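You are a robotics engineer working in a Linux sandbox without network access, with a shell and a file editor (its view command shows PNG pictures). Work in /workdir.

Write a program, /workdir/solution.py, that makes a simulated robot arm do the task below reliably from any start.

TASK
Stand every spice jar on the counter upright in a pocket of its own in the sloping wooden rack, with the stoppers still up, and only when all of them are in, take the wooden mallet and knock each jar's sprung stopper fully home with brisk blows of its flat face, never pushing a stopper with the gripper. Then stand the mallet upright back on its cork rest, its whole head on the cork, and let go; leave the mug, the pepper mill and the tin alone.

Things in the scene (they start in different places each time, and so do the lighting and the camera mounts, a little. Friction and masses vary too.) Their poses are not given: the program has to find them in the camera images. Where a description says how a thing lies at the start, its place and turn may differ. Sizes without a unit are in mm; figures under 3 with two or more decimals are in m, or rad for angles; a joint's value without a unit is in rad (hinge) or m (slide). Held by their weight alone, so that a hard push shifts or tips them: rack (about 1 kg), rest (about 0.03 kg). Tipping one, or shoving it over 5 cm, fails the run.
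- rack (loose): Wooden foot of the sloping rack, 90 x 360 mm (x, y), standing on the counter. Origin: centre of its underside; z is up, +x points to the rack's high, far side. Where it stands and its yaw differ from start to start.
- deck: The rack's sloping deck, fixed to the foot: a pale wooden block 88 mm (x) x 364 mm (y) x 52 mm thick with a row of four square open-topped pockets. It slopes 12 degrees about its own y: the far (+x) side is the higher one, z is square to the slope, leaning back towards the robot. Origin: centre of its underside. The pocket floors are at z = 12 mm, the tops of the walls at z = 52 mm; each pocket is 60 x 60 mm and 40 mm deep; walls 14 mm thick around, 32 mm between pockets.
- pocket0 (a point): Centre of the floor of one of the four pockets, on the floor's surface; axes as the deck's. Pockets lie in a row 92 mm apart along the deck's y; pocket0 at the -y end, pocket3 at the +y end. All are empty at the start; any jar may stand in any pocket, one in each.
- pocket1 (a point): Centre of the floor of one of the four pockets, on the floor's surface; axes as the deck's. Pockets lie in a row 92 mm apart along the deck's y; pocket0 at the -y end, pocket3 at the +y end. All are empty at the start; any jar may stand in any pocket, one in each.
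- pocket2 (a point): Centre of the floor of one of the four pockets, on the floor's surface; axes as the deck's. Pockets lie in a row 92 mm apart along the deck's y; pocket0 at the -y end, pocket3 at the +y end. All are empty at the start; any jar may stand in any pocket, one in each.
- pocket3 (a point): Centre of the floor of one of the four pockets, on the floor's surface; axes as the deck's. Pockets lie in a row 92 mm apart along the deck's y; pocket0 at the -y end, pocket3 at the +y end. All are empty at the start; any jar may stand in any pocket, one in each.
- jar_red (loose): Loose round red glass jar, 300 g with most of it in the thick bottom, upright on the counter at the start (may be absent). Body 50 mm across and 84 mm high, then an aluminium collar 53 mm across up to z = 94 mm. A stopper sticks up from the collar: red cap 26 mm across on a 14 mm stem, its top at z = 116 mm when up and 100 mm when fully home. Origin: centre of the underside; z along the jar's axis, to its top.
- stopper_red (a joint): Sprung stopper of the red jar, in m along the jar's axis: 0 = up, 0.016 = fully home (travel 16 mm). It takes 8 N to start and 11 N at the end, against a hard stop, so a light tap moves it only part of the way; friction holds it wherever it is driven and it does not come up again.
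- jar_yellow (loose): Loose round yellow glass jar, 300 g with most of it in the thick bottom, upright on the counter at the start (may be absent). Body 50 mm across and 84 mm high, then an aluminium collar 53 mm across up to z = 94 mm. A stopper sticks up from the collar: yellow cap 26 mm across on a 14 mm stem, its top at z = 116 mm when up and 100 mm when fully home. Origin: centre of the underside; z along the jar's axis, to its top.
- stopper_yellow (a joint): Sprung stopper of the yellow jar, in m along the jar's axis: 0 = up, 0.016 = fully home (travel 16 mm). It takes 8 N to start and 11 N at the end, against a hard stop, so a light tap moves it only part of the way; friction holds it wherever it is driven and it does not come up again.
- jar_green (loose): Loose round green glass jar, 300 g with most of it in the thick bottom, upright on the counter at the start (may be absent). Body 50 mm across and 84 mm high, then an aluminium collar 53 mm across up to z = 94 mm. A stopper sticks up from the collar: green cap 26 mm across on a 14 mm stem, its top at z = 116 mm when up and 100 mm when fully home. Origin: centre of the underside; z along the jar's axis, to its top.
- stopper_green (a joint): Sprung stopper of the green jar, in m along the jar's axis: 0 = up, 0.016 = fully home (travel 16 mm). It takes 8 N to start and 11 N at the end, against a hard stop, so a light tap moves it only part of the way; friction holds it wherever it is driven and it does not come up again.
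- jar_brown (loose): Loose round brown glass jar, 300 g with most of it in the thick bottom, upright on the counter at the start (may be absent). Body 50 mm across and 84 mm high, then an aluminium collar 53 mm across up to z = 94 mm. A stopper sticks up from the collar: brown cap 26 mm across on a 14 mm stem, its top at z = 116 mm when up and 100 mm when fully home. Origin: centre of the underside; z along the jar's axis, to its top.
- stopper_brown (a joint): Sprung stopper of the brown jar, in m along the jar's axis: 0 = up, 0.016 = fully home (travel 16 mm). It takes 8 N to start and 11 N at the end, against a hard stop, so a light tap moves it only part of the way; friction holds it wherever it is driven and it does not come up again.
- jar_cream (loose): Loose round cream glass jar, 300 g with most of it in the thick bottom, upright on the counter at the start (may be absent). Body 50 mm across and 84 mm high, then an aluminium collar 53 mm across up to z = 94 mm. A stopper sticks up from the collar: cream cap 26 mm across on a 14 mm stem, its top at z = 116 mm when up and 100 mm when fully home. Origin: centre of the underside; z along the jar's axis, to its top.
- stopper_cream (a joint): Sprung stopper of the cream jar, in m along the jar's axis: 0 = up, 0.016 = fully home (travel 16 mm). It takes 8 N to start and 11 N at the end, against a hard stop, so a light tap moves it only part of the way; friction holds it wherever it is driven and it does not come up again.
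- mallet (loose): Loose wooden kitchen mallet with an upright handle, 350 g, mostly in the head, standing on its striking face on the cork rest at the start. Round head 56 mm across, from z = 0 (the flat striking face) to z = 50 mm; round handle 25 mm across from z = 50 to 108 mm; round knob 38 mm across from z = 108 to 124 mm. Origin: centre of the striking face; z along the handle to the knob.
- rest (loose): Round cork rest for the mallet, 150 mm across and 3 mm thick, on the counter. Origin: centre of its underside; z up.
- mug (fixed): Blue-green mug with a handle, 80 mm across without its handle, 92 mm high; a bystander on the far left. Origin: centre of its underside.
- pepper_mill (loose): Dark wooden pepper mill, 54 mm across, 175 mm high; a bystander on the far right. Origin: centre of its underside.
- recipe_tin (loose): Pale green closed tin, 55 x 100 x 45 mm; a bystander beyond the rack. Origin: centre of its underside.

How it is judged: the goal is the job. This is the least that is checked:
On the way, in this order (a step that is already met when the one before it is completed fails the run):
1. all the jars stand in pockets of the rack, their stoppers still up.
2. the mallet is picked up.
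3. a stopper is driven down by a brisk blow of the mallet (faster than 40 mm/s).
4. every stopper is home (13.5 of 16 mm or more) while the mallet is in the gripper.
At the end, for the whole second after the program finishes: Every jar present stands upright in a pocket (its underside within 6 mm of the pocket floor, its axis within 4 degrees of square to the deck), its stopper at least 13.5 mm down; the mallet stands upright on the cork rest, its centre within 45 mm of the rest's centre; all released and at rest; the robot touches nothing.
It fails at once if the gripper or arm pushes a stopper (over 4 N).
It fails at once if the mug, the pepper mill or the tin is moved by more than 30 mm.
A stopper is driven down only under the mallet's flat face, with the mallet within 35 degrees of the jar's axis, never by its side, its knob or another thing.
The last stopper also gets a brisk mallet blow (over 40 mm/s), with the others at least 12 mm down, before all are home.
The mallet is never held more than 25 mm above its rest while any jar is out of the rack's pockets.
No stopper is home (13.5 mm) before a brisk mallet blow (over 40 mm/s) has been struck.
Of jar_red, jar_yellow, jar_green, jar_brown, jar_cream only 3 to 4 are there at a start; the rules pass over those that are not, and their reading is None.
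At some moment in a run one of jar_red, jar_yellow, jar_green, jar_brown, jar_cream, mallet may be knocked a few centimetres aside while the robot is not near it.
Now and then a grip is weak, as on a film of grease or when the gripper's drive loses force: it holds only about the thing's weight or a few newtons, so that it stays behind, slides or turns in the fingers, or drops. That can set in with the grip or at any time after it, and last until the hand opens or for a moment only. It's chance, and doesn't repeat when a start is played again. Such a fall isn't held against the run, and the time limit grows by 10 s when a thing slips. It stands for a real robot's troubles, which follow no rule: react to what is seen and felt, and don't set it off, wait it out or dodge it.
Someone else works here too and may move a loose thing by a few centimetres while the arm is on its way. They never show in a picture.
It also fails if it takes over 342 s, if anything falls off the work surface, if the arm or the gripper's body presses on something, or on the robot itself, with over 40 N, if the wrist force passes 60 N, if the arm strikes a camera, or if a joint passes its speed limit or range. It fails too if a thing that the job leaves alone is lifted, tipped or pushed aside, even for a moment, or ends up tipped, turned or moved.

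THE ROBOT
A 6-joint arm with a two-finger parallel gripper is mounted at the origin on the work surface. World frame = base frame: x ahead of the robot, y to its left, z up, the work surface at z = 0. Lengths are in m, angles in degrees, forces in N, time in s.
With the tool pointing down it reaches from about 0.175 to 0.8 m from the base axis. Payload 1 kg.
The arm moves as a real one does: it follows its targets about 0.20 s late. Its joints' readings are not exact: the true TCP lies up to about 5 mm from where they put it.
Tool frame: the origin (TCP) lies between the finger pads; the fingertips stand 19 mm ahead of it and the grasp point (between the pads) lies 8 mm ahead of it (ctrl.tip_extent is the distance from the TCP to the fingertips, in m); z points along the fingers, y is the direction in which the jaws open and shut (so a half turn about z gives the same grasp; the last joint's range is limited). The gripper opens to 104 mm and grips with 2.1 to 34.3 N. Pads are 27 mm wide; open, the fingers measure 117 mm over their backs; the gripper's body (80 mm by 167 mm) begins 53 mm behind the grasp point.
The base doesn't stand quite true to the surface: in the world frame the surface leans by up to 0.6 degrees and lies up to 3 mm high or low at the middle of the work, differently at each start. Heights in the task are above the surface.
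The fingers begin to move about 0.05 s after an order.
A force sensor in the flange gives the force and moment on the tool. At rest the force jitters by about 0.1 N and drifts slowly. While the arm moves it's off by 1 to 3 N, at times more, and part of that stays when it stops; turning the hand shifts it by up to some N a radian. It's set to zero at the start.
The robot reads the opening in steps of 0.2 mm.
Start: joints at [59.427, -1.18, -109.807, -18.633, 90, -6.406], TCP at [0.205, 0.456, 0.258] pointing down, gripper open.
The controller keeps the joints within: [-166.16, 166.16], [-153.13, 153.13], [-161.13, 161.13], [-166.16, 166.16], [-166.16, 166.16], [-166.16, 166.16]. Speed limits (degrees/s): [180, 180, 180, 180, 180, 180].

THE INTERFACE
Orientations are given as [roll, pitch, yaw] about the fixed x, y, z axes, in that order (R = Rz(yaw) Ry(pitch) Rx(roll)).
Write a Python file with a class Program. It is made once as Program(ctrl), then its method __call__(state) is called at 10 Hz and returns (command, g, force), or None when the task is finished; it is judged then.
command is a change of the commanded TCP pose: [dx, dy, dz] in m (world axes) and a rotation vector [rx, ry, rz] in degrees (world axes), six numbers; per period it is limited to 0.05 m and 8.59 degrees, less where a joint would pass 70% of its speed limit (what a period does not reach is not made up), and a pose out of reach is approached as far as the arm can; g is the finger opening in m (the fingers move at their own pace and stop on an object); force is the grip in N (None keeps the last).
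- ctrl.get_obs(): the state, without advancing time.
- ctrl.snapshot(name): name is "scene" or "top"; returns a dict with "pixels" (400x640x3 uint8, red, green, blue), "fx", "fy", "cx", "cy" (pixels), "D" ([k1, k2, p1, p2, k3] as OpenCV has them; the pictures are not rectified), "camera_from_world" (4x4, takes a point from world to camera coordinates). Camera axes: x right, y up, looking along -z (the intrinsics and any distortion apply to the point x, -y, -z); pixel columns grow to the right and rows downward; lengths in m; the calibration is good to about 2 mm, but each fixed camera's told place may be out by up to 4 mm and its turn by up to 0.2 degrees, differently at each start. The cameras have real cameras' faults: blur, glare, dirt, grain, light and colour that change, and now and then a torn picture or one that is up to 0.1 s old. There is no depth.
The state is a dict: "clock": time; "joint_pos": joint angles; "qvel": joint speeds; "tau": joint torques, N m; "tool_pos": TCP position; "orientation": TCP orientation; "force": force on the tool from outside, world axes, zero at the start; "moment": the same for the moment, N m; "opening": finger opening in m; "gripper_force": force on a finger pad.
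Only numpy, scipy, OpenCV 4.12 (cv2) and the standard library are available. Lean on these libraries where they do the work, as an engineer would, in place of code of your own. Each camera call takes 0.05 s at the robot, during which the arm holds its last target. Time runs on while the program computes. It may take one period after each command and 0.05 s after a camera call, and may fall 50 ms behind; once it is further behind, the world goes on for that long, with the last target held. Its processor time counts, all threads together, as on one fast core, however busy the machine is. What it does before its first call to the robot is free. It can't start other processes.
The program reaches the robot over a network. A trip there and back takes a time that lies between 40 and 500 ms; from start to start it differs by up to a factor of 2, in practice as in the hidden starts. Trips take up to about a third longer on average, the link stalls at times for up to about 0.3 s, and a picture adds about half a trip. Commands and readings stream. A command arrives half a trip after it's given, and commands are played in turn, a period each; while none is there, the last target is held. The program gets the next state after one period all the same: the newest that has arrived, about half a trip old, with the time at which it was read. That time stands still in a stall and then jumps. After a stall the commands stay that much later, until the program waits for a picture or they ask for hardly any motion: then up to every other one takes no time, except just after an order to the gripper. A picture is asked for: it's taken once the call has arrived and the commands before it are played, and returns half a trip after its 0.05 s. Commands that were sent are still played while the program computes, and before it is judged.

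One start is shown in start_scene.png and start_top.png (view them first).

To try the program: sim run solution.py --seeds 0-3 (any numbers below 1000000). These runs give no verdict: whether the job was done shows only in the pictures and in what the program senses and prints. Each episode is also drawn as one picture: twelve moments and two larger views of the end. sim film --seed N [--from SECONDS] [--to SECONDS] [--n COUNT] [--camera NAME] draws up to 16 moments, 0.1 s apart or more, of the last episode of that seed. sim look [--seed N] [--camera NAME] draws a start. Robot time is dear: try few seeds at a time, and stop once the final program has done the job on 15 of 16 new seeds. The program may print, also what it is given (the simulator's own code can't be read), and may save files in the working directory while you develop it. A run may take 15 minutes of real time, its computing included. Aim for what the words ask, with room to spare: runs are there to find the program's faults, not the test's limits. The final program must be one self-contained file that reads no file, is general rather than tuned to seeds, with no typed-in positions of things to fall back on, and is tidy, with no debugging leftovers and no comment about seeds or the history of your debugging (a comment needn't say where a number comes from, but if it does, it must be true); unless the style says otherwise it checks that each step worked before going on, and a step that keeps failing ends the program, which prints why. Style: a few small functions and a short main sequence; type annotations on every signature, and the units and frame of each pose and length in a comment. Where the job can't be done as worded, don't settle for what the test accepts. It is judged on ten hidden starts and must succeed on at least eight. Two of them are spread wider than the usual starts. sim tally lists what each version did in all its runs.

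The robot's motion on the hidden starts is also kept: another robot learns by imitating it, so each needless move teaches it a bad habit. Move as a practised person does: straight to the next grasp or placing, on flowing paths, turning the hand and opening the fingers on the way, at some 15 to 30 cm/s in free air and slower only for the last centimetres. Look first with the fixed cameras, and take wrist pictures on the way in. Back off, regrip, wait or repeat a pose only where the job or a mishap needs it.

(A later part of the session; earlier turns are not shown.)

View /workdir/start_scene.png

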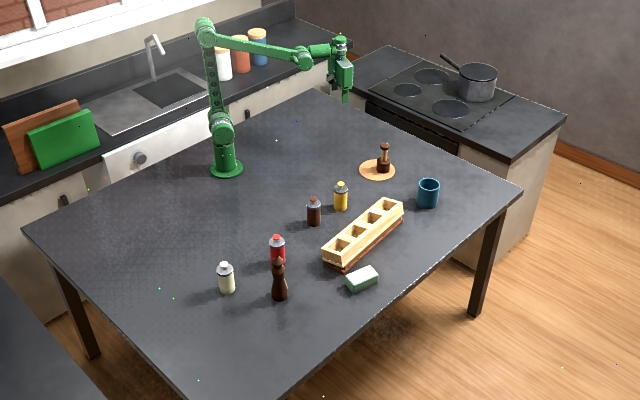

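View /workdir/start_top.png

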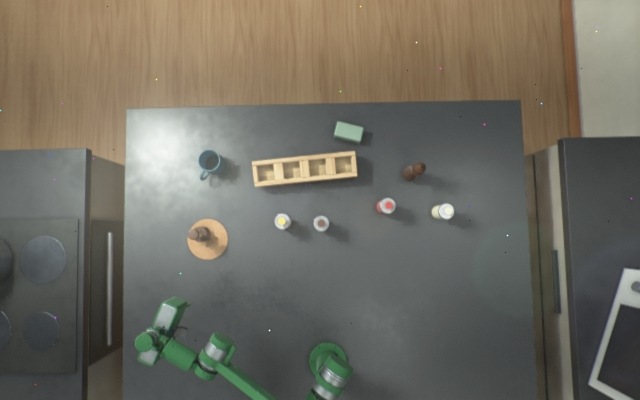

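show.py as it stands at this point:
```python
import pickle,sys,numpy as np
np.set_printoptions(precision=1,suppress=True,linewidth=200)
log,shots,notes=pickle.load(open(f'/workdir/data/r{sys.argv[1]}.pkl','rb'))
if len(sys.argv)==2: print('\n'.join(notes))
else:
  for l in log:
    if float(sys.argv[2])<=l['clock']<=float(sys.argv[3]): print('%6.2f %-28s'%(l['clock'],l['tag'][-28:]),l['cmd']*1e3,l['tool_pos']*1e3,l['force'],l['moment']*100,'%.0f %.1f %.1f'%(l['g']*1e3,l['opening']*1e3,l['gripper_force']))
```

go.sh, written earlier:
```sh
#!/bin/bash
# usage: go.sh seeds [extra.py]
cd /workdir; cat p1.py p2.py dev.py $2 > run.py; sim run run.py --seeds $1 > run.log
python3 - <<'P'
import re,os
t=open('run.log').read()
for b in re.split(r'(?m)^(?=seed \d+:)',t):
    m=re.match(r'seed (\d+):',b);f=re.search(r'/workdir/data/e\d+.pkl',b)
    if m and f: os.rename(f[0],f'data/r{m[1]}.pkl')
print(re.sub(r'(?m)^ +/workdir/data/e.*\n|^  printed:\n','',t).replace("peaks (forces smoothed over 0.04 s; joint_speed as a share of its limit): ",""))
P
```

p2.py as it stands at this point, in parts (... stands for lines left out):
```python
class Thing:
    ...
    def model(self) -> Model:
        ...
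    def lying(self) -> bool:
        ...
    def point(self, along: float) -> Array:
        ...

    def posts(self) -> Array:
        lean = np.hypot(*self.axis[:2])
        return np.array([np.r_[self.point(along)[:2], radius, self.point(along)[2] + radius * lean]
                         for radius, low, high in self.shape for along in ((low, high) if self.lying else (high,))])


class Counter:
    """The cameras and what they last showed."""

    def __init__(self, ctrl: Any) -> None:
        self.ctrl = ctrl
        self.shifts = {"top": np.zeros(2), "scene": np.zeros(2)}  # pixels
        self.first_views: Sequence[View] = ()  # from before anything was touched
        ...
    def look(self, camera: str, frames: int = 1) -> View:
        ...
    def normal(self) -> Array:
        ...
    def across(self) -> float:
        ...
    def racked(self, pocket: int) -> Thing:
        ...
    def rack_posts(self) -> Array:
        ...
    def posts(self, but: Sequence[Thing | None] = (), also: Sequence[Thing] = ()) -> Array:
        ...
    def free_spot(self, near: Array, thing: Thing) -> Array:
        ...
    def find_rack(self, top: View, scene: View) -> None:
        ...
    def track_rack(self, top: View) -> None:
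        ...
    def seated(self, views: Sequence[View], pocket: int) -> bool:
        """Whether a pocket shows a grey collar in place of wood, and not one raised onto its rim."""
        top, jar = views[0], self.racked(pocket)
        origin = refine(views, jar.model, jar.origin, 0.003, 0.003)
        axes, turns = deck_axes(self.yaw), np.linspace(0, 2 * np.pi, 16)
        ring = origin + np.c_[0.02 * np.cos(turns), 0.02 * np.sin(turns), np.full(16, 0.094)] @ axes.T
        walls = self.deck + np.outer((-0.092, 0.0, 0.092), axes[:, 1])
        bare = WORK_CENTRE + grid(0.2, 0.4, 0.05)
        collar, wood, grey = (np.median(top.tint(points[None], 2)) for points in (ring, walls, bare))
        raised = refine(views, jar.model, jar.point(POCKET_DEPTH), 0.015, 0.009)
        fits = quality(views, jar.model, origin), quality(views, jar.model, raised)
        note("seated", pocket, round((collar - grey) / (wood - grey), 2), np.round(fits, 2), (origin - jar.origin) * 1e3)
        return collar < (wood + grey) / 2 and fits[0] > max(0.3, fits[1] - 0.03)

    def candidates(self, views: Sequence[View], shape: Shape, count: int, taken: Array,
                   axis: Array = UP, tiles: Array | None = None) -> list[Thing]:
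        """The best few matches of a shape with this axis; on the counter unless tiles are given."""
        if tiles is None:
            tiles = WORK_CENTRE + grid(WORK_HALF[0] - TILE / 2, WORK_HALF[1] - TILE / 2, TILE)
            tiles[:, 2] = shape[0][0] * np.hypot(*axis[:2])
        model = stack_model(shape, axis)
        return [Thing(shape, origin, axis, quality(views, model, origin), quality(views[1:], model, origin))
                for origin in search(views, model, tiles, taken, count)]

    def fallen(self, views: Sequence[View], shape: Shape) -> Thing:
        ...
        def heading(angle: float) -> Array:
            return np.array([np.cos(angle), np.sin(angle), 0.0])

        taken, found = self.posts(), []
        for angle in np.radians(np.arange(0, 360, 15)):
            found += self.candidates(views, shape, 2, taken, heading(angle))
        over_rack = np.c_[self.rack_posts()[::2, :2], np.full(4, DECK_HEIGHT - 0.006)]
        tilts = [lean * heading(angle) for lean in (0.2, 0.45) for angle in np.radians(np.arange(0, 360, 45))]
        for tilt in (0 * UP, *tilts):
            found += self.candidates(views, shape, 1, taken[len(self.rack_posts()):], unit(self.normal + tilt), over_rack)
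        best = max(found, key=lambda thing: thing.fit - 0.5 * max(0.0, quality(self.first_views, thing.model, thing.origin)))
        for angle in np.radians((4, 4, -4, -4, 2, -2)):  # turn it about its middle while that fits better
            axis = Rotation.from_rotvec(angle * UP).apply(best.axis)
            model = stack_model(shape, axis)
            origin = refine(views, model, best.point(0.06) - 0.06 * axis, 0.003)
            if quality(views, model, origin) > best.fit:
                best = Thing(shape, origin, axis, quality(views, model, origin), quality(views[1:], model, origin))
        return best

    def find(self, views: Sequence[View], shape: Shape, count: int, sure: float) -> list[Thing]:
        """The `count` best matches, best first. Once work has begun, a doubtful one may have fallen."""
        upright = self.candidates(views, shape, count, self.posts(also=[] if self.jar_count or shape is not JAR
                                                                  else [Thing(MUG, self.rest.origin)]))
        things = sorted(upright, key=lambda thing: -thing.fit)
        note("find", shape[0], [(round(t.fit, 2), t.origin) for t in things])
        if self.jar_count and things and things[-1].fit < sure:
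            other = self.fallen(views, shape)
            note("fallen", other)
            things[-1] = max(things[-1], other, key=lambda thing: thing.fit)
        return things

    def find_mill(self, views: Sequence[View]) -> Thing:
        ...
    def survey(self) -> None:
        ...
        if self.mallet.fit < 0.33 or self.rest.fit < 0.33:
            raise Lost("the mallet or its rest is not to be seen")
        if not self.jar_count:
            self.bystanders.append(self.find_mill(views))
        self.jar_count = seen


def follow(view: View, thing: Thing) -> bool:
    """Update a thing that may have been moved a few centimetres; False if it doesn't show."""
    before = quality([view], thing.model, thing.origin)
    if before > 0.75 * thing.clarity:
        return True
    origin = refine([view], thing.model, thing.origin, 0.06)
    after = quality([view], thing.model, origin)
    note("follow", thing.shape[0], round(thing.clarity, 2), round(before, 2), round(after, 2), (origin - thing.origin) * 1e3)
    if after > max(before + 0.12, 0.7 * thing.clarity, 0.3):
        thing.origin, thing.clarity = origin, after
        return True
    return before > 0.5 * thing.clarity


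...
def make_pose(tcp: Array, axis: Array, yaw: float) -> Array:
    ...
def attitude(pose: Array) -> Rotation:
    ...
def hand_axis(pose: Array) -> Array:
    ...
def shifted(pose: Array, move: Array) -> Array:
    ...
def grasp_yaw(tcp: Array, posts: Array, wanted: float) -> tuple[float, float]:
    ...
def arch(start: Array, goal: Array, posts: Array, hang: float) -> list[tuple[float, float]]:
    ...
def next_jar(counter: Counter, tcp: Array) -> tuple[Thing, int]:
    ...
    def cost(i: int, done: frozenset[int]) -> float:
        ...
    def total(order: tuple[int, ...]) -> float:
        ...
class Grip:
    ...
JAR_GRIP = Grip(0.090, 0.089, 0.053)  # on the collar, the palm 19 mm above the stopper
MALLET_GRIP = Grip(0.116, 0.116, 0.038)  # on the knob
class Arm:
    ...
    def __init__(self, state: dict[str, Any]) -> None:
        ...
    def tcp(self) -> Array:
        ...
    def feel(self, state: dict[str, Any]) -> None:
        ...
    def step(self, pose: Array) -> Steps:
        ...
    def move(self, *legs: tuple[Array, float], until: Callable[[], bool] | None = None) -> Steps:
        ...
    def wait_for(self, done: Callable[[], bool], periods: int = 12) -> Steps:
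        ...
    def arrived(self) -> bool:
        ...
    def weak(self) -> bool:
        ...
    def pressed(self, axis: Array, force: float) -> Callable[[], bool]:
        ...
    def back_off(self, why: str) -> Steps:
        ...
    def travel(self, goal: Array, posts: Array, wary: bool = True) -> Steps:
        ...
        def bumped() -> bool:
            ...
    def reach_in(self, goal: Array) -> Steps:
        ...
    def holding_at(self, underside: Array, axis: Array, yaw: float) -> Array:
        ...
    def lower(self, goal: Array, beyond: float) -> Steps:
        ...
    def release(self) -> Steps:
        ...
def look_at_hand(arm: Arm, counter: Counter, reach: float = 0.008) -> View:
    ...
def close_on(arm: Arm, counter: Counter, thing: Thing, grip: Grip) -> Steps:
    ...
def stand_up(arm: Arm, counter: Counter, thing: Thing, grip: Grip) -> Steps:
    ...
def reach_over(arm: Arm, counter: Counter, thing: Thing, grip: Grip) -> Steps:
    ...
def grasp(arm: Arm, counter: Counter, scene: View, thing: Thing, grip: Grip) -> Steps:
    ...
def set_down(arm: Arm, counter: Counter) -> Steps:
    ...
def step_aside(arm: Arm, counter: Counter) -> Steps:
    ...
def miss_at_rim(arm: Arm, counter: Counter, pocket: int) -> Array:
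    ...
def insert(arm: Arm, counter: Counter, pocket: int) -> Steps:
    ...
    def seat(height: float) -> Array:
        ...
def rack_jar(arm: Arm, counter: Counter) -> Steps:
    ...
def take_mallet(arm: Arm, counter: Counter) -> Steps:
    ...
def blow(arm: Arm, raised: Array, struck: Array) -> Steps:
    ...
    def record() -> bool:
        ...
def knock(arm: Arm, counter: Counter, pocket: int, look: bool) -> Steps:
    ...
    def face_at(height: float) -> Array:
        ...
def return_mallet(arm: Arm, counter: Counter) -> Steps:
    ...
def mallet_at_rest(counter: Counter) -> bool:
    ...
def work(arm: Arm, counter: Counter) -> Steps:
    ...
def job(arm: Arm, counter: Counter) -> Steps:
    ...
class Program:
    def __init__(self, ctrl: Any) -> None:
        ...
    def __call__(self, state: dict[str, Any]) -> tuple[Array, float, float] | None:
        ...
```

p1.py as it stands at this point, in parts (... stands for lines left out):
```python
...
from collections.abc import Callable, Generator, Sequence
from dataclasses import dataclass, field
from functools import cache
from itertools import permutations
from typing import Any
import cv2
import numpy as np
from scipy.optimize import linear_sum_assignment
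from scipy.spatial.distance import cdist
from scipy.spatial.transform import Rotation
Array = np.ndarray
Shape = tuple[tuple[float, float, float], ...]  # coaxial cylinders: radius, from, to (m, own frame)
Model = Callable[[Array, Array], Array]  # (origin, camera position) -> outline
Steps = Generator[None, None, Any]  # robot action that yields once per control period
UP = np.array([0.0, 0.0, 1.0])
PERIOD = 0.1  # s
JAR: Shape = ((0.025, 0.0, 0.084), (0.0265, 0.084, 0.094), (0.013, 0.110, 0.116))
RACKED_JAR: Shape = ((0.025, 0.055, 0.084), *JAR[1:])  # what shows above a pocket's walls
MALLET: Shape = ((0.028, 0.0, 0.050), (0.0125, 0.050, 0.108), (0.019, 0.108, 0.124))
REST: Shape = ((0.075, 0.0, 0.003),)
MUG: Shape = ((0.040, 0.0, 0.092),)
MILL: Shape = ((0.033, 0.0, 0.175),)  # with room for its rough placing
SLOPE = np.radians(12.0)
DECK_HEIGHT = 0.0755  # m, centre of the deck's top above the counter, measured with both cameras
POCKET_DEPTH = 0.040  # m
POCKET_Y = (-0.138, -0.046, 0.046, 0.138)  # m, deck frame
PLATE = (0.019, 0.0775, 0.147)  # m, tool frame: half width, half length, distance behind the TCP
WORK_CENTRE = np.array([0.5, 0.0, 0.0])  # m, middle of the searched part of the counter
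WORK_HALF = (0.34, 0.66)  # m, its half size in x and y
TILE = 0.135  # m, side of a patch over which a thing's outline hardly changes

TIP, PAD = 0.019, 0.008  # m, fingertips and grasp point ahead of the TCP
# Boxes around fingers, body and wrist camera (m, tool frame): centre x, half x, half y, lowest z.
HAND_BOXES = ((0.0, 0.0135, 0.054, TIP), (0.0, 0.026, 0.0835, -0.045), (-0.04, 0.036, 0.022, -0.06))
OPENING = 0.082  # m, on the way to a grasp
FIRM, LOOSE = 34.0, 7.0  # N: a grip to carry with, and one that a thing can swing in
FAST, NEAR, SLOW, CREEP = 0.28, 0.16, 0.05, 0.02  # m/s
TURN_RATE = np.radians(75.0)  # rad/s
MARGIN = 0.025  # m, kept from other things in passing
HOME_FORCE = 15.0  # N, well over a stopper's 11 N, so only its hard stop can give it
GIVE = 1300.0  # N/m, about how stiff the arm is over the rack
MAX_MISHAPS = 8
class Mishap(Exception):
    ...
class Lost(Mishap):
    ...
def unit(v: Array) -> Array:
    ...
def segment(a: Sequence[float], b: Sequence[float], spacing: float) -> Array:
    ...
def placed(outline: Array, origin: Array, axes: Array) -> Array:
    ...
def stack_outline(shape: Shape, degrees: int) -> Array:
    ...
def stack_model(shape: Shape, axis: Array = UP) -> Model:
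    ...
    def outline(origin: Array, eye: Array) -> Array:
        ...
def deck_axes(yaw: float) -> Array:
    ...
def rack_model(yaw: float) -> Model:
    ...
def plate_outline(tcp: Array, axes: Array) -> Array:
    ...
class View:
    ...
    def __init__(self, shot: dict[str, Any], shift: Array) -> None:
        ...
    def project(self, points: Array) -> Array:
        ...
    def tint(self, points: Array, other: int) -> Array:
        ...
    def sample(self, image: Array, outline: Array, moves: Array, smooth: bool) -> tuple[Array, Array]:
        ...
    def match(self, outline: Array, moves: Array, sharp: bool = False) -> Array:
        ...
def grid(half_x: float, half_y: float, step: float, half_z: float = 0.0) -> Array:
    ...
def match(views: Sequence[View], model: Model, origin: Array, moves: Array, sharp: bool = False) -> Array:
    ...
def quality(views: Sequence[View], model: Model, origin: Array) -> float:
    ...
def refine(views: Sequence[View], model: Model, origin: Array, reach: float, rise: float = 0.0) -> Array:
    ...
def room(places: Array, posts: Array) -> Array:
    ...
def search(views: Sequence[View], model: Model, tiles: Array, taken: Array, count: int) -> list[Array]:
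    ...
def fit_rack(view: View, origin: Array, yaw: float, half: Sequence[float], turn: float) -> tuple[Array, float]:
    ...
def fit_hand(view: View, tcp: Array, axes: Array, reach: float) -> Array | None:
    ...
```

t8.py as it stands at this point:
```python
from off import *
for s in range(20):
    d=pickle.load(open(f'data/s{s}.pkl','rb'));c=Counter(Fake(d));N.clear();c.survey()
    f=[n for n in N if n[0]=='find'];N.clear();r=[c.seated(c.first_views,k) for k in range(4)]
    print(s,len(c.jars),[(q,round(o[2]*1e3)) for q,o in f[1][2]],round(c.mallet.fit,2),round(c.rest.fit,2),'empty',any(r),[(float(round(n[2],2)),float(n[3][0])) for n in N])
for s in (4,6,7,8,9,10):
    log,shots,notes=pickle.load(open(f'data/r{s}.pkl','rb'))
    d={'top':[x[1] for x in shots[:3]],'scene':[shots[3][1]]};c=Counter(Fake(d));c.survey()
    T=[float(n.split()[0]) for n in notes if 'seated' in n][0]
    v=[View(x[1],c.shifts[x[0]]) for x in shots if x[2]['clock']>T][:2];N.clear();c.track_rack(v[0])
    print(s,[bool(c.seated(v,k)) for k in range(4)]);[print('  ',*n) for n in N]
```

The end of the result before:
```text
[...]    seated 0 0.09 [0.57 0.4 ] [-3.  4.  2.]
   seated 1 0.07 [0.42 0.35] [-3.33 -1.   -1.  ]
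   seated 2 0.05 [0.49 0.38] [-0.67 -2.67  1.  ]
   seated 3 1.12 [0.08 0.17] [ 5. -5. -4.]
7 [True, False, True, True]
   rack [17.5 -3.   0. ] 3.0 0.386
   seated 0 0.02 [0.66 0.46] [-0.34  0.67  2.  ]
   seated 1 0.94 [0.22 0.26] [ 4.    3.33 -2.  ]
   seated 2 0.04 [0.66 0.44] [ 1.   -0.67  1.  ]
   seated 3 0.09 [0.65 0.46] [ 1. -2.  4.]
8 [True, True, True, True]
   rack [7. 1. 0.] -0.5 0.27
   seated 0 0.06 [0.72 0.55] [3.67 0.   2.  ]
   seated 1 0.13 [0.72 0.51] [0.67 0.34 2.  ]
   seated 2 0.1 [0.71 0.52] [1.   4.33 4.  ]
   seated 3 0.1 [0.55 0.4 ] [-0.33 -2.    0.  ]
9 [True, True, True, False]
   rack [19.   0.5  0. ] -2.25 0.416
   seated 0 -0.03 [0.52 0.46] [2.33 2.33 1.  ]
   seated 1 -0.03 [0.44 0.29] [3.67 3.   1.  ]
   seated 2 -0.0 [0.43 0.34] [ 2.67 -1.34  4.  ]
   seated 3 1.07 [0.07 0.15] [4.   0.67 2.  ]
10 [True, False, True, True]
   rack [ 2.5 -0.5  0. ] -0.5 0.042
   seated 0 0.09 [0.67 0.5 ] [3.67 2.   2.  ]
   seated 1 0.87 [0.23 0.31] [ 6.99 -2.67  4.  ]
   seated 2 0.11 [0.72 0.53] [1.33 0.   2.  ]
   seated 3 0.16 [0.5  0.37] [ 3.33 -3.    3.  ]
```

```bash
cd /workdir; python3 - <<'E'
t=open('p2.py').read()
a=t.index('    def find(self');b=t.index('def follow(')
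t=t[:a]+'''    def find_again(self, views: Sequence[View], shape: Shape, count: int, sure: float) -> list[Thing]:
        """The `count` best matches; if the worst of them is not `sure`, that one may have fallen."""
        things = self.candidates(views, shape, count, self.posts())
        note("find", shape[0], [(round(t.fit, 2), t.origin) for t in things])
        if things and things[-1].fit < sure:
            other = self.fallen(views, shape)
            note("fallen", other)
            things[-1] = max(things[-1], other, key=lambda thing: thing.fit)
        return things

    def find_mill(self, views: Sequence[View]) -> Thing:
        """The pepper mill is the tall brown thing that is none of the others."""
        places = WORK_CENTRE + grid(*WORK_HALF, 0.008)
        places = places[room(places, self.posts(also=[self.rest])) > 0.02]
        column = places[:, None] + np.outer(np.linspace(0.03, 0.15, 5), UP)
        brown = np.hstack([view.tint(column, 1) for view in views]).clip(0, 0.15)
        return Thing(MILL, places[np.argmax(brown.mean(axis=1) + brown.min(axis=1))])

    def first_survey(self, views: Sequence[View]) -> None:
        """Find the things in turn, the plainest first, each clear of those found before."""
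        self.first_views, self.bystanders, self.jars, self.mallet = views, [], [], None
        self.bystanders = self.candidates(views, MUG, 1, self.posts(also=[self.rest]))
        jars = self.candidates(views, JAR, 5, self.posts(also=[self.rest]))
        note("find", [(round(t.fit, 2), round(t.origin[2] * 1e3)) for t in jars])
        self.jars = [jar for jar in jars if jar.fit > 0.55]
        self.bystanders.append(self.find_mill(views))
        self.jars = [jar for jar in jars if room(jar.origin[None], self.bystanders[-1].posts())[0] > 0.02][:4]
        self.jars = [jar for jar in self.jars if jar.fit > LEAST_FIT]
        self.mallet, = self.candidates(views, MALLET, 1, self.posts())

    def survey(self) -> None:
        """Find everything afresh; the hand must be empty and out of the way."""
        views = self.look("top", 3), self.look("scene")
        self.find_rack(*views)
        self.rest, = self.candidates(views, REST, 1, self.rack_posts())
        if self.jar_count:
            self.jars, self.filled = [], {pocket for pocket in range(4) if self.seated(views, pocket)}
            self.knocked &= self.filled
            jars = self.find_again(views, JAR, self.jar_count - len(self.filled), 0.6)
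            self.jars, self.mallet = [jar for jar in jars if jar.fit > LEAST_FIT], None
            self.mallet, = self.find_again(views, MALLET, 1, 0.45)
        else:
            self.first_survey(views)
        seen = len(self.jars) + len(self.filled)
        if seen < max(3, self.jar_count):
            raise Lost(f"only {seen} jars are to be seen")
        if min(self.mallet.fit, self.rest.fit) < 0.9 * LEAST_FIT:
            raise Lost("the mallet or its rest is not to be seen")
        self.jar_count = seen


'''+t[b:]
t=t.replace('''        return [Thing(shape, origin, axis, quality(views, model, origin), quality(views[1:], model, origin))
                for origin in search(views, model, tiles, taken, count)]''','''        things = [sighted(views, shape, origin, axis) for origin in search(views, stack_model(shape, axis), tiles, taken, count)]
        return sorted(things, key=lambda thing: -thing.fit)''').replace('''        model = stack_model(shape, axis)
        things =''','''        things =''')
t=t.replace('''            model = stack_model(shape, axis)
            origin = refine(views, model, best.point(0.06) - 0.06 * axis, 0.003)
            if quality(views, model, origin) > best.fit:
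                best = Thing(shape, origin, axis, quality(views, model, origin), quality(views[1:], model, origin))
''','''            origin = refine(views, stack_model(shape, axis), best.point(0.06) - 0.06 * axis, 0.003)
            best = max(best, sighted(views, shape, origin, axis), key=lambda thing: thing.fit)
''')
t=t.replace('''class Counter:''','''def sighted(views: Sequence[View], shape: Shape, origin: Array, axis: Array) -> Thing:
    """A thing at this pose, with how well the top and scene views show it."""
    model = stack_model(shape, axis)
    return Thing(shape, origin, axis, quality(views, model, origin), quality(views[1:], model, origin))


class Counter:''')
a=t.index("        walls = self.deck");b=t.index("    def candidates")
t=t[:a]+'''        collar, grey = (np.median(top.tint(points[None], 2)) for points in (ring, WORK_CENTRE + grid(0.2, 0.4, 0.05)))
        raised = refine(views, jar.model, jar.point(POCKET_DEPTH), 0.015, 0.009)
        fits = quality(views, jar.model, origin), quality(views, jar.model, raised)
        note("seated", pocket, round(float(collar - grey), 3), np.round(fits, 2), (origin - jar.origin) * 1e3)
        return collar < grey + 0.05 and fits[0] > max(0.28, fits[1] - 0.03)

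'''+t[b:]
open('p2.py','w').write(t)
t=open('p1.py').read().replace("TILE = 0.135","LEAST_FIT = 0.36  # match quality below which a thing does not count as seen\nTILE = 0.135");open('p1.py','w').write(t)
E
sed -i "s/\[(q,round(o\[2\]\*1e3)) for q,o in f\[1\]\[2\]\]/[j.fit.__round__(2) for j in c.jars],f[0][1][-2:],c.bystanders[1].origin[:2]/; s/float(round(n\[2\],2))/n[2]/" t8.py; python3 t8.py | cut -c1-200 | grep -v '^   rack' | awk '/seated/{printf "%s ",$3;next}1'; ./go.sh 5-12;  for s in 5 6 7 8 9 10 11 12; do echo "== $s"; python3 show.py $s | grep -E 'lower|blow|seated|False|rack|miss|follow' | cut -c1-200; done
```

```text
0 4 [0.78, 0.72, 0.68, 0.67] [(0.67, 2), (0.35, 6)] [ 0.652 -0.376] 0.49 0.66 empty False [(0.194, 0.18), (0.207, 0.2), (0.199, 0.08), (0.16, 0.12)]
1 4 [0.79, 0.75, 0.73, 0.69] [(0.69, 3), (0.2, 5)] [ 0.7   -0.328] 0.51 0.78 empty False [(0.222, 0.18), (0.203, 0.22), (0.192, 0.21), (0.19, 0.18)]
2 4 [0.79, 0.75, 0.73, 0.67] [(0.67, -1), (0.26, -2)] [ 0.676 -0.328] 0.53 0.87 empty False [(0.225, 0.19), (0.227, 0.12), (0.227, 0.16), (0.225, 0.14)]
3 4 [0.78, 0.78, 0.75, 0.73] [(0.73, -4), (0.36, -5)] [ 0.668 -0.312] 0.5 0.83 empty False [(0.219, 0.22), (0.23, 0.17), (0.242, 0.14), (0.246, 0.11)]
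4 4 [0.81, 0.79, 0.78, 0.65] [(0.65, 1), (0.35, -1)] [ 0.7   -0.344] 0.52 0.86 empty False [(0.215, 0.25), (0.211, 0.24), (0.228, 0.17), (0.228, 0.19)]
5 4 [0.71, 0.71, 0.63, 0.52] [(0.52, -1), (0.22, 2)] [ 0.7  -0.32] 0.48 0.62 empty False [(0.205, 0.21), (0.192, 0.17), (0.172, 0.21), (0.175, 0.14)]
6 3 [0.82, 0.74, 0.69] [(0.33, -1), (0.22, 8)] [ 0.724 -0.336] 0.44 0.77 empty False [(0.202, 0.16), (0.227, 0.14), (0.217, 0.15), (0.225, 0.18)]
7 3 [0.75, 0.74, 0.73] [(0.36, -3), (0.27, -2)] [ 0.66  -0.352] 0.55 0.79 empty False [(0.235, 0.23), (0.224, 0.16), (0.212, 0.13), (0.23, 0.09)]
8 4 [0.83, 0.81, 0.78, 0.68] [(0.68, 1), (0.39, 8)] [ 0.668 -0.352] 0.59 0.57 empty False [(0.23, 0.14), (0.215, 0.14), (0.235, 0.1), (0.222, 0.17)]
9 3 [0.75, 0.71, 0.65] [(0.19, -2), (0.18, 8)] [ 0.668 -0.344] 0.51 0.79 empty False [(0.19, 0.11), (0.19, 0.06), (0.159, 0.14), (0.117, 0.1)]
10 3 [0.82, 0.76, 0.72] [(0.36, 7), (0.27, 0)] [ 0.644 -0.336] 0.53 0.84 empty False [(0.215, 0.21), (0.215, 0.1), (0.227, 0.15), (0.219, 0.1)]
11 4 [0.8, 0.76, 0.7, 0.67] [(0.67, -1), (0.24, -1)] [ 0.644 -0.328] 0.41 0.8 empty False [(0.138, 0.17), (0.135, 0.17), (0.109, 0.16), (0.121, 0.14)]
12 3 [0.75, 0.75, 0.67] [(0.26, -3), (0.22, 1)] [ 0.692 -0.32 ] 0.51 0.88 empty False [(0.221, 0.24), (0.218, 0.33), (0.221, 0.23), (0.226, 0.18)]
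13 3 [0.77, 0.76, 0.69] [(0.23, 8), (0.18, -5)] [ 0.708 -0.36 ] 0.52 0.86 empty False [(0.207, 0.13), (0.182, 0.18), (0.152, 0.18), (0.153, 0.07)]
14 3 [0.76, 0.73, 0.44] [(0.24, 3), (0.23, -8)] [ 0.628 -0.4  ] 0.46 0.85 empty False [(0.194, 0.17), (0.172, 0.1), (0.152, 0.12), (0.139, 0.16)]
15 3 [0.82, 0.76, 0.73] [(0.25, -8), (0.21, 2)] [ 0.692 -0.376] 0.57 0.87 empty False [(0.196, 0.12), (0.186, 0.16), (0.18, 0.1), (0.19, 0.09)]
16 4 [0.79, 0.78, 0.78, 0.78] [(0.78, -2), (0.2, -2)] [ 0.724 -0.312] 0.52 0.78 empty False [(0.222, 0.15), (0.22, 0.15), (0.21, 0.15), (0.19, 0.1)]
17 3 [0.8, 0.78, 0.67] [(0.39, 8), (0.31, -1)] [ 0.668 -0.368] 0.47 0.56 empty False [(0.185, 0.13), (0.191, 0.12), (0.192, 0.14), (0.19, 0.13)]
18 4 [0.8, 0.75, 0.7, 0.66] [(0.66, -1), (0.28, -1)] [ 0.692 -0.408] 0.49 0.74 empty False [(0.172, 0.18), (0.169, 0.22), (0.181, 0.14), (0.17, 0.12)]
19 3 [0.82, 0.77, 0.66] [(0.37, 8), (0.21, -5)] [ 0.636 -0.344] 0.49 0.79 empty False [(0.197, 0.15), (0.204, 0.13), (0.215, 0.07), (0.194, 0.16)]
4 [True, True, True, True]
0.005 0.009 0.014 0.016 6 [True, True, True, False]
0.018 0.014 0.009 0.23 7 [True, False, True, True]
0.004 0.228 0.01 0.022 8 [True, True, True, True]
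0.015 0.029 0.023 0.023 9 [True, True, True, False]
-0.004 -0.004 -0.001 0.141 10 [True, False, True, True]
0.023 0.216 0.026 0.04 seed 5: ran (75.13 s, 21.01 s of it while the program computed)
  {'wrist_N': 15.93, 'joint_speed': 0.52}; upsets: ['mallet knocked at 61.9 s']
    Mishap at 5.0 s: the grip has gone weak.
    The jar met the rim, 7 mm off centre.
    The jar met the rim, 13 mm off centre.
    Mishap at 34.6 s: the grip has gone weak.
    Mishap at 46.3 s: a jar is not seated in its pocket.
    Mishap at 48.8 s: only 2 jars are to be seen.
    Mishap at 52.4 s: only 2 jars are to be seen.
    Mishap at 58.4 s: only 2 jars are to be seen.
    Mishap at 62.0 s: only 2 jars are to be seen.
    Mishap at 68.1 s: only 2 jars are to be seen.
    Giving up after 8 mishaps.
seed 6: ran (62.8 s, 1.25 s of it while the program computed)
  {'wrist_N': 17.81, 'joint_speed': 0.43}; upsets: ['jar_red knocked at 33.8 s']
    The jar met the rim, 24 mm off centre.
    The jar met the rim, 11 mm off centre.
    The jar met the rim, 3 mm off centre.
    Mishap at 28.9 s: the jar does not go into its pocket.
    Mishap at 32.9 s: the thing to grasp is not where it was.
    Done: the jars are racked, their stoppers home, and the mallet is on its rest.
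seed 7: ran (41.64 s, 0.96 s of it while the program computed)
  {'wrist_N': 16.56, 'joint_speed': 0.43}; upsets: ['jar_brown knocked at 33.3 s']
    Done: the jars are racked, their stoppers home, and the mallet is on its rest.
seed 8: ran (61.52 s, 0.91 s of it while the program computed)
  {'wrist_N': 19.39, 'joint_speed': 0.3}; upsets: ['jar_cream knocked at 19.5 s', 'jar_red was moved 16 mm at 29.4 s']
    Mishap at 32.0 s: the grip has gone weak.
    Done: the jars are racked, their stoppers home, and the mallet is on its rest.
seed 9: ran (44.17 s, 0.92 s of it while the program computed)
  {'wrist_N': 18.99, 'joint_speed': 0.29}; upsets: ['jar_red was moved 22 mm at 3.3 s']
    Done: the jars are racked, their stoppers home, and the mallet is on its rest.
seed 10: ran (47.57 s, 0.93 s of it while the program computed)
  {'wrist_N': 21.95, 'joint_speed': 0.26}; upsets: ['jar_yellow knocked at 22.3 s']
    Mishap at 12.5 s: the grip has gone weak.
    Done: the jars are racked, their stoppers home, and the mallet is on its rest.
seed 11: ran (57.48 s, 0.86 s of it while the program computed)
  {'wrist_N': 22.76, 'joint_speed': 0.25}; upsets: ['jar_cream knocked at 25.7 s']
    Mishap at 35.6 s: the grip has gone weak.
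    Done: the jars are racked, their stoppers home, and the mallet is on its rest.
seed 12: ran (46.13 s, 0.91 s of it while the program computed)
  {'wrist_N': 22.56, 'joint_speed': 0.41}; upsets: ['jar_brown knocked at 16.7 s']
    The jar met the rim, 15 mm off centre.
    Done: the jars are racked, their stoppers home, and the mallet is on its rest.
seed 5 drawn, picture: /workdir/pics/film_45_5.png
seed 6 drawn, picture: /workdir/pics/film_45_6.png
seed 7 drawn, picture: /workdir/pics/film_45_7.png
seed 8 drawn, picture: /workdir/pics/film_45_8.png
seed 9 drawn, picture: /workdir/pics/film_45_9.png
seed 10 drawn, picture: /workdir/pics/film_45_10.png
seed 11 drawn, picture: /workdir/pics/film_45_11.png
seed 12 drawn, picture: /workdir/pics/film_45_12.png
8 run

== 5
5.9 lower [ 2.095  3.404 10.089] [-0.752 -2.482  1.535]
10.3 rack [ 1.5 -0.5  0. ] -0.75 0.023
11.4 lower [-6.385  1.578 39.857] [-3.385  0.457  1.029]
11.6 rack [2. 1. 0.] -1.25 0.036
11.6 miss [ 7.   0.5 -0. ]
14.2 lower [1.161 0.996 0.75 ] [-3.649 -0.172  4.084]
19.2 rack [0.5 0.  0. ] -0.25 0.007
20.2 lower [-4.462  2.013 37.862] [-4.951  0.268  3.626]
20.4 rack [2.5 0.5 0. ] -0.5 0.049
20.4 miss [12.5 -4.5 -0. ]
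23.1 lower [ 1.029 -0.236 -0.378] [-3.034 -3.1    3.175]
28.7 rack [-1.5  0.5  0. ] 0.25 0.011
30.6 lower [0.045 0.84  0.478] [-3.009  0.241  2.551]
37.0 lower [  0.313   0.264 -25.165] [-0.992  0.489  3.708]
38.2 follow (0.025, 0.0, 0.084) 0.55 0.34 0.55 [ 7. -1.  0.]
41.9 rack [ 0.5 -0.5  0. ] 0.25 0.009
43.9 lower [ 0.285  0.259 -1.174] [-5.034  0.256  5.378]
46.3 rack [1. 0. 0.] 0.25 0.013
46.3 seated 0 0.07 [0.52 0.45] [ 2.67 -1.   -2.  ]
46.3 seated 1 0.055 [0.51 0.47] [ 3.67  0.   -1.  ]
46.3 seated 2 0.064 [0.56 0.45] [-4.    4.67 -1.  ]
46.3 seated 3 0.039 [0.49 0.44] [-5.33  4.33 -1.  ]
48.8 seated 0 0.07 [0.52 0.44] [ 2.   -0.67 -1.  ]
48.8 seated 1 0.055 [0.51 0.47] [ 3.33  0.   -1.  ]
48.8 seated 2 0.066 [0.56 0.46] [-4.    4.67 -1.  ]
48.8 seated 3 0.044 [0.5  0.47] [-4.33  4.33 -4.  ]
52.4 seated 0 0.071 [0.52 0.45] [ 2.33 -0.67 -2.  ]
52.4 seated 1 0.055 [0.5  0.45] [ 3.33  0.   -1.  ]
52.4 seated 2 0.066 [0.56 0.46] [-4.  5. -3.]
52.4 seated 3 0.044 [0.51 0.49] [-4.66  3.33  2.  ]
58.4 seated 0 0.071 [0.52 0.45] [ 2.33 -0.67 -2.  ]
58.4 seated 1 0.055 [0.51 0.46] [ 3.33  0.   -1.  ]
58.4 seated 2 0.064 [0.56 0.47] [-4.33  5.   -3.  ]
58.4 seated 3 0.044 [0.52 0.49] [-4.67  3.33  2.  ]
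62.0 seated 0 0.07 [0.53 0.45] [ 2.   -0.67 -1.  ]
62.0 seated 1 0.055 [0.51 0.45] [ 3.33  0.   -1.  ]
62.0 seated 2 0.062 [0.57 0.47] [-4.66  5.33 -4.  ]
62.0 seated 3 0.042 [0.51 0.48] [-5.    3.67 -3.  ]
68.1 seated 0 0.071 [0.52 0.45] [ 2.33 -0.67 -1.  ]
68.1 seated 1 0.056 [0.51 0.46] [ 3.67  0.   -1.  ]
68.1 seated 2 0.062 [0.56 0.48] [-4.66  5.33 -4.  ]
68.1 seated 3 0.043 [0.5  0.49] [-4.67  3.67 -3.  ]
== 6
7.8 rack [0. 0. 0.] 0.0 0.0
9.6 lower [ 1.068 -0.424  6.396] [-4.721 -0.246  6.783]
14.9 rack [4. 0. 0.] -0.5 0.149
16.9 lower [ 0.465 -1.244  3.185] [-6.463  2.122  9.044]
22.2 rack [2.5 0.  0. ] 0.25 0.057
23.2 lower [-8.141  0.139 40.881] [-3.436 -1.165  0.531]
23.4 rack [2.5 0.5 0. ] 1.0 0.058
23.4 miss [-20.  14.  -0.]
25.4 lower [-11.715   1.96   43.785] [-2.713  1.536  0.764]
25.7 rack [ 1.  -0.5  0. ] 0.75 0.007
25.7 miss [ 9.5 -4.5  0. ]
27.6 lower [-5.999 -0.268 43.035] [-4.571  1.285  6.359]
27.8 rack [ 4. -1.  0.] 2.25 0.12
27.8 miss [ 1.  -2.5  0. ]
31.3 lower [2.631 0.834 4.209] [-3.493  1.582  6.18 ]
32.9 follow (0.025, 0.0, 0.084) 0.76 0.24 0.52 [10.67 -2.    0.  ]
34.7 seated 0 0.218 [0.13 0.24] [-5.01  6.99 -4.  ]
34.7 seated 1 0.02 [0.52 0.38] [-5.   -1.67  2.  ]
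34.7 seated 2 0.011 [0.51 0.41] [-3.67 -1.67 -2.  ]
34.7 seated 3 0.226 [0.11 0.18] [ 6.99 -4.34 -4.  ]
41.4 rack [0.5 0.  0. ] 0.25 0.004
43.3 lower [ 0.028 -1.145  2.378] [-5.194 -0.765  5.411]
46.3 rack [1.5 0.  0. ] 0.5 0.031
46.3 seated 0 0.024 [0.62 0.46] [-2.33 -3.    0.  ]
46.3 seated 1 0.016 [0.45 0.33] [-6.66 -1.33  4.  ]
46.3 seated 2 0.01 [0.5  0.38] [-4. -2. -1.]
51.1 rack [0. 0. 0.] 0.0 0.0
52.5 blow [-0.514 -0.21   0.21   0.258  0.928  9.666 21.901 20.717 16.656  7.148 -2.244 -0.873 -0.873] 101.3 0.017
54.4 blow [-0.736 -0.573  0.573  0.726  0.593  7.419  9.183 21.404 18.046  2.873 -3.2   -1.349 -1.349] 100.8 0.017218023607336874
56.3 blow [-0.976  0.154 -0.154  1.18   0.441  8.618 11.193 18.753 18.174  5.969 -2.292  1.149  1.149] 99.5 0.019490707659920593
59.7 lower [1.307 0.567 8.796] [-3.034 -0.062  2.066]
61.2 follow (0.028, 0.0, 0.05) 0.51 0.2 0.37 [10.01 -5.01  0.  ]
== 7
3.2 follow (0.028, 0.0, 0.05) 0.55 0.37 0.37 [-0.33 -1.33  0.  ]
6.5 rack [ 0.  -0.5  0. ] 0.25 -0.0
8.3 lower [ 1.388 -1.032  2.554] [-4.168 -0.767  6.626]
13.1 rack [1.5 0.5 0. ] -1.0 0.047
14.9 lower [ 0.841 -1.126  2.381] [-3.011  0.915  3.845]
19.9 rack [1.5 1.  0. ] -0.5 0.006
21.6 lower [ 0.535 -0.419  3.726] [-3.782  1.3    4.7  ]
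24.6 rack [ 1. -1.  0.] 0.75 0.006
24.6 seated 0 0.006 [0.68 0.46] [0.33 2.67 2.  ]
24.6 seated 2 0.011 [0.72 0.45] [ 3.33 -0.67  1.  ]
24.6 seated 3 0.024 [0.66 0.47] [ 0.67 -3.    3.  ]
28.7 rack [ 0. -1.  0.] 0.0 0.008
30.1 blow [-0.282 -0.295  0.282  0.566 -0.126 10.054 16.13  16.087  9.436 -1.208 -0.993 -0.393 -0.393] 98.8 0.017
31.9 blow [-0.175 -0.875  0.175  0.553 -0.444  9.276 24.25  18.816 11.283 -1.252 -1.912 -0.745 -0.745] 97.5 0.020779229435869
34.2 blow [-0.653 -0.118  0.192  0.118 -1.7    8.205 14.958 17.37  11.496 -1.114 -2.939 -0.105 -0.105] 96.4 0.02245892474245126
35.4 blow [ 0.138 -0.138 -0.968  0.57  -0.444 -0.111 16.933 18.999 13.774  0.111 -3.527 -0.88  -0.88 ] 94.5 0.027106241568273723
38.9 lower [ 0.601 -0.521 -1.104] [-1.335  0.547  0.887]
== 8
7.7 rack [ 0. -1.  0.] 0.25 0.007
9.6 lower [0.262 0.782 1.882] [-1.464  0.73   1.429]
16.0 rack [1.  0.5 0. ] -0.75 0.016
18.0 lower [0.868 0.81  0.79 ] [-1.281 -0.878  5.007]
24.6 rack [1.5 1.5 0. ] -0.25 0.011
26.6 lower [0.337 0.882 1.699] [-0.95   0.003  1.267]
29.6 follow (0.025, 0.0, 0.084) 0.75 0.09 0.72 [10.   13.33  0.  ]
33.2 lower [ 0.852 -0.637  0.221] [2.669 0.328 1.996]
38.2 rack [2.5 0.5 0. ] 0.25 0.025
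40.0 lower [-0.558  0.854  2.708] [-2.425  0.831  3.336]
42.7 rack [ 0.5 -0.5  0. ] 0.25 0.004
42.7 seated 0 0.015 [0.74 0.56] [3.33 1.   2.  ]
42.7 seated 1 0.03 [0.7  0.51] [1.33 2.   1.  ]
42.7 seated 2 0.019 [0.69 0.5 ] [2.   4.67 3.  ]
42.7 seated 3 0.023 [0.55 0.39] [ 0.33 -1.33  0.  ]
46.3 rack [ 0.5 -0.5  0. ] 0.0 0.005
47.7 blow [-0.822 -0.387  1.004  0.387  0.055  8.88  10.079 14.164  9.91   0.32  -2.658  0.045  0.045] 98.7 0.017
48.9 blow [-0.262  0.262 -0.348  0.842  0.249 -0.637 18.013 17.684 13.827  2.055 -2.014 -0.124 -0.124] 97.3 0.023
50.8 blow [-1.256 -0.236  0.236  1.608 -1.058  9.467 21.152 22.447 15.587  4.592 -2.799 -0.356 -0.356] 97.0 0.025551137549048666
52.7 blow [-0.53  -0.069  0.069  0.615 -0.886  9.409 27.816 21.558 16.232  3.15  -2.735 -1.102 -1.102] 97.1 0.02543406059524522
54.6 blow [-1.125  0.439  0.652 -0.439 -1.615  9.155 23.386 19.27  13.934  3.461 -2.669 -0.372 -0.372] 96.4 0.025004715235415333
58.3 lower [ 1.142  0.364 -2.35 ] [ 1.048 -0.982  0.713]
60.0 follow (0.028, 0.0, 0.05) 0.62 0.4 0.52 [3.67 2.33 0.  ]
== 9
3.6 follow (0.025, 0.0, 0.084) 0.59 -0.14 0.62 [-19.33  -9.67   0.  ]
7.2 rack [0.5 0.  0. ] 0.0 0.009
9.2 lower [1.499 0.366 0.36 ] [-5.629  0.601  6.952]
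14.4 rack [1.5 0.  0. ] -0.25 0.036
16.4 lower [1.197 0.493 0.609] [-5.767  1.299  6.937]
23.1 rack [1. 0. 0.] 0.25 0.021
25.1 lower [0.925 0.362 0.478] [-5.587  2.029  5.66 ]
28.1 rack [ 0.5 -0.5  0. ] 0.5 0.009
28.1 seated 0 -0.001 [0.5  0.44] [ 3.33  0.67 -3.  ]
28.1 seated 1 -0.003 [0.39 0.31] [3.33 2.   1.  ]
28.1 seated 2 -0.001 [0.48 0.4 ] [ 2.67 -1.67  4.  ]
32.4 rack [ 0.  -0.5  0. ] 0.0 0.001
33.7 blow [-0.597 -0.14   0.232  0.14   0.798  8.858 22.223 21.253 12.898  1.406 -3.475 -0.281 -0.281] 101.3 0.017
35.6 blow [-1.708 -0.393  0.484  0.393 -1.231  9.274 16.576 22.087 15.959  1.533 -2.19   0.698  0.698] 101.6 0.016805724718768004
37.5 blow [ 0.06   0.     0.    -1.169  0.818 -0.226 11.021 18.135 21.332 15.89   3.734 -2.778 -2.778] 100.6 0.020208500344903752
41.2 lower [1.46  0.833 1.019] [-2.132 -0.374  3.602]
== 10
7.2 rack [ 0.  -0.5  0. ] 0.0 0.004
9.2 lower [ 1.053 -1.038 -0.113] [-3.096 -1.074  2.276]
15.1 lower [  0.529  -0.765 -27.416] [-1.642 -0.037  7.91 ]
16.2 follow (0.025, 0.0, 0.084) 0.71 0.49 0.63 [ 7.33 -0.33  0.  ]
19.4 rack [1. 1. 0.] -0.5 0.012
21.2 lower [1.003 0.203 2.178] [-3.604 -1.156  2.575]
27.7 rack [0.5 0.  0. ] -0.5 0.012
29.5 lower [-0.477  1.155 -0.473] [-2.179  0.701 -0.227]
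32.2 rack [ 1.  -1.5  0. ] 0.25 0.014
32.2 seated 0 0.023 [0.67 0.5 ] [1.33 3.   2.  ]
32.2 seated 2 0.027 [0.72 0.53] [4. 2. 1.]
32.2 seated 3 0.034 [0.47 0.36] [ 4.   -3.33  3.  ]
36.0 rack [-0.5  0.   0. ] 0.0 0.0
37.4 blow [-0.142  0.256 -0.132  0.132  0.198  9.556 15.816 18.252 11.607  0.789 -1.272  0.261  0.261] 101.9 0.017
39.3 blow [-0.705 -0.595  0.781  0.595  0.265  7.756 21.09  25.638 16.478  7.748 -2.335 -0.505 -0.505] 101.8 0.020988031393697523
41.5 blow [-1.37  -0.611  0.611  1.381  0.53   8.792 16.954 19.616 13.251  3.341 -3.775 -1.758 -1.758] 100.4 0.020918544724186534
44.8 lower [ 1.631 -0.161  1.628] [-2.448 -1.42   4.527]
== 11
6.9 rack [0.5 0.  0. ] 0.0 0.003
8.8 lower [ 0.107 -0.669 -1.674] [-2.8   -0.887  1.592]
13.7 rack [0.5 0.  0. ] -0.25 0.003
15.7 lower [-0.096 -0.17   0.663] [-0.349  0.322  0.736]
21.4 rack [0. 0. 0.] 0.0 0.0
23.3 lower [0.428 1.682 0.83 ] [-3.222  1.154  3.182]
28.9 rack [1.  0.5 0. ] 0.0 0.007
30.8 lower [0.318 0.442 2.012] [-5.076  1.871  6.668]
33.7 rack [ 0.5 -1.5  0. ] 0.5 0.032
33.7 seated 0 -0.007 [0.55 0.42] [1.33 2.67 0.  ]
33.7 seated 1 -0.006 [0.62 0.43] [2.67 2.   0.  ]
33.7 seated 2 -0.006 [0.45 0.29] [4.67 3.   1.  ]
33.7 seated 3 -0.003 [0.44 0.3 ] [ 2. -4.  1.]
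38.1 lower [  0.22    0.148 -26.79 ] [-2.263 -0.202  4.056]
39.1 rack [ 0.  -0.5  0. ] 0.0 0.0
39.1 seated 0 0.003 [0.62 0.49] [1.33 2.67 0.  ]
39.1 seated 1 0.007 [0.68 0.49] [2.67 2.   0.  ]
39.1 seated 2 0.006 [0.57 0.41] [5.   3.33 1.  ]
39.1 seated 3 0.021 [0.53 0.41] [ 2.   -3.67  1.  ]
43.2 rack [0.5 0.  0. ] 0.0 0.001
44.5 blow [-0.653 -0.503  0.503  0.576  0.054  8.982 18.68  21.028 17.013  4.662 -1.417  1.023  1.023] 100.9 0.017
46.4 blow [-0.28   0.359 -0.059  0.059  0.117  5.383  8.757 21.463 24.959 11.387 -0.743 -1.947 -1.947] 101.1 0.01878486750152951
48.4 blow [-0.119  0.119 -0.42   0.89  -0.968  6.758  8.983 25.471 22.771 10.97  -1.053 -0.1   -0.1  ] 101.1 0.01842849037669189
50.2 blow [-0.776  0.043 -0.043  1.324  1.169  6.098 11.095 19.381 20.299  8.672 -0.695 -1.836 -1.836] 100.4 0.01706631781395558
54.1 lower [ 0.899  0.359 -2.148] [-1.101 -2.065  2.89 ]
56.0 follow (0.028, 0.0, 0.05) 0.53 0.31 0.5 [7.33 0.33 0.  ]
== 12
6.9 rack [ 0.  -0.5  0. ] 0.25 0.007
9.1 lower [ 0.888  0.553 -3.823] [-3.354 -0.828  5.013]
14.8 rack [1. 1. 0.] -0.5 0.008
15.8 lower [-6.793  0.585 40.657] [-2.989 -0.128  1.049]
16.0 rack [ 1.  -0.5  0. ] 0.25 0.001
16.0 miss [14.  -5.5 -0. ]
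18.7 lower [0.151 0.03  2.117] [-5.133 -0.017  8.535]
20.4 follow (0.025, 0.0, 0.084) 0.69 0.08 0.73 [62.67  7.33  0.  ]
24.4 rack [-0.5  0.5  0. ] -0.75 0.014
26.3 lower [0.16  0.843 2.234] [-4.675 -0.409  6.488]
28.9 rack [ 1.5 -0.5  0. ] 1.25 0.005
28.9 seated 0 0.006 [0.64 0.53] [ 0.    0.67 -1.  ]
28.9 seated 1 0.007 [0.66 0.55] [-6.99  4.33 -1.  ]
28.9 seated 3 0.013 [0.49 0.38] [ 1.67 -1.   -2.  ]
32.9 rack [ 1. -1.  0.] -0.75 0.011
34.3 blow [-0.792 -0.791  0.791  0.791 -1.082  7.424 10.519 15.179 12.509  1.126 -1.787 -0.255 -0.255] 95.9 0.017
35.5 blow [-0.273  0.273 -1.761  1.417 -0.952 -0.51  11.954 15.534 15.019  3.224 -3.24  -0.525 -0.525] 95.6 0.023
37.8 blow [ 0.046 -0.082  0.283 -0.046  1.942  2.263  4.717 11.074 26.526 26.205 11.346 -0.168 -0.168 -0.128] 95.5 0.02760071786324363
39.7 blow [ 0.686 -0.379 -0.667  0.379  0.427 -1.616 10.485 19.115 18.176  5.928 -3.832 -0.964 -0.964] 94.9 0.023596894146645706
43.1 lower [ 0.739  0.794 -1.17 ] [-2.897 -1.462  1.616]
```

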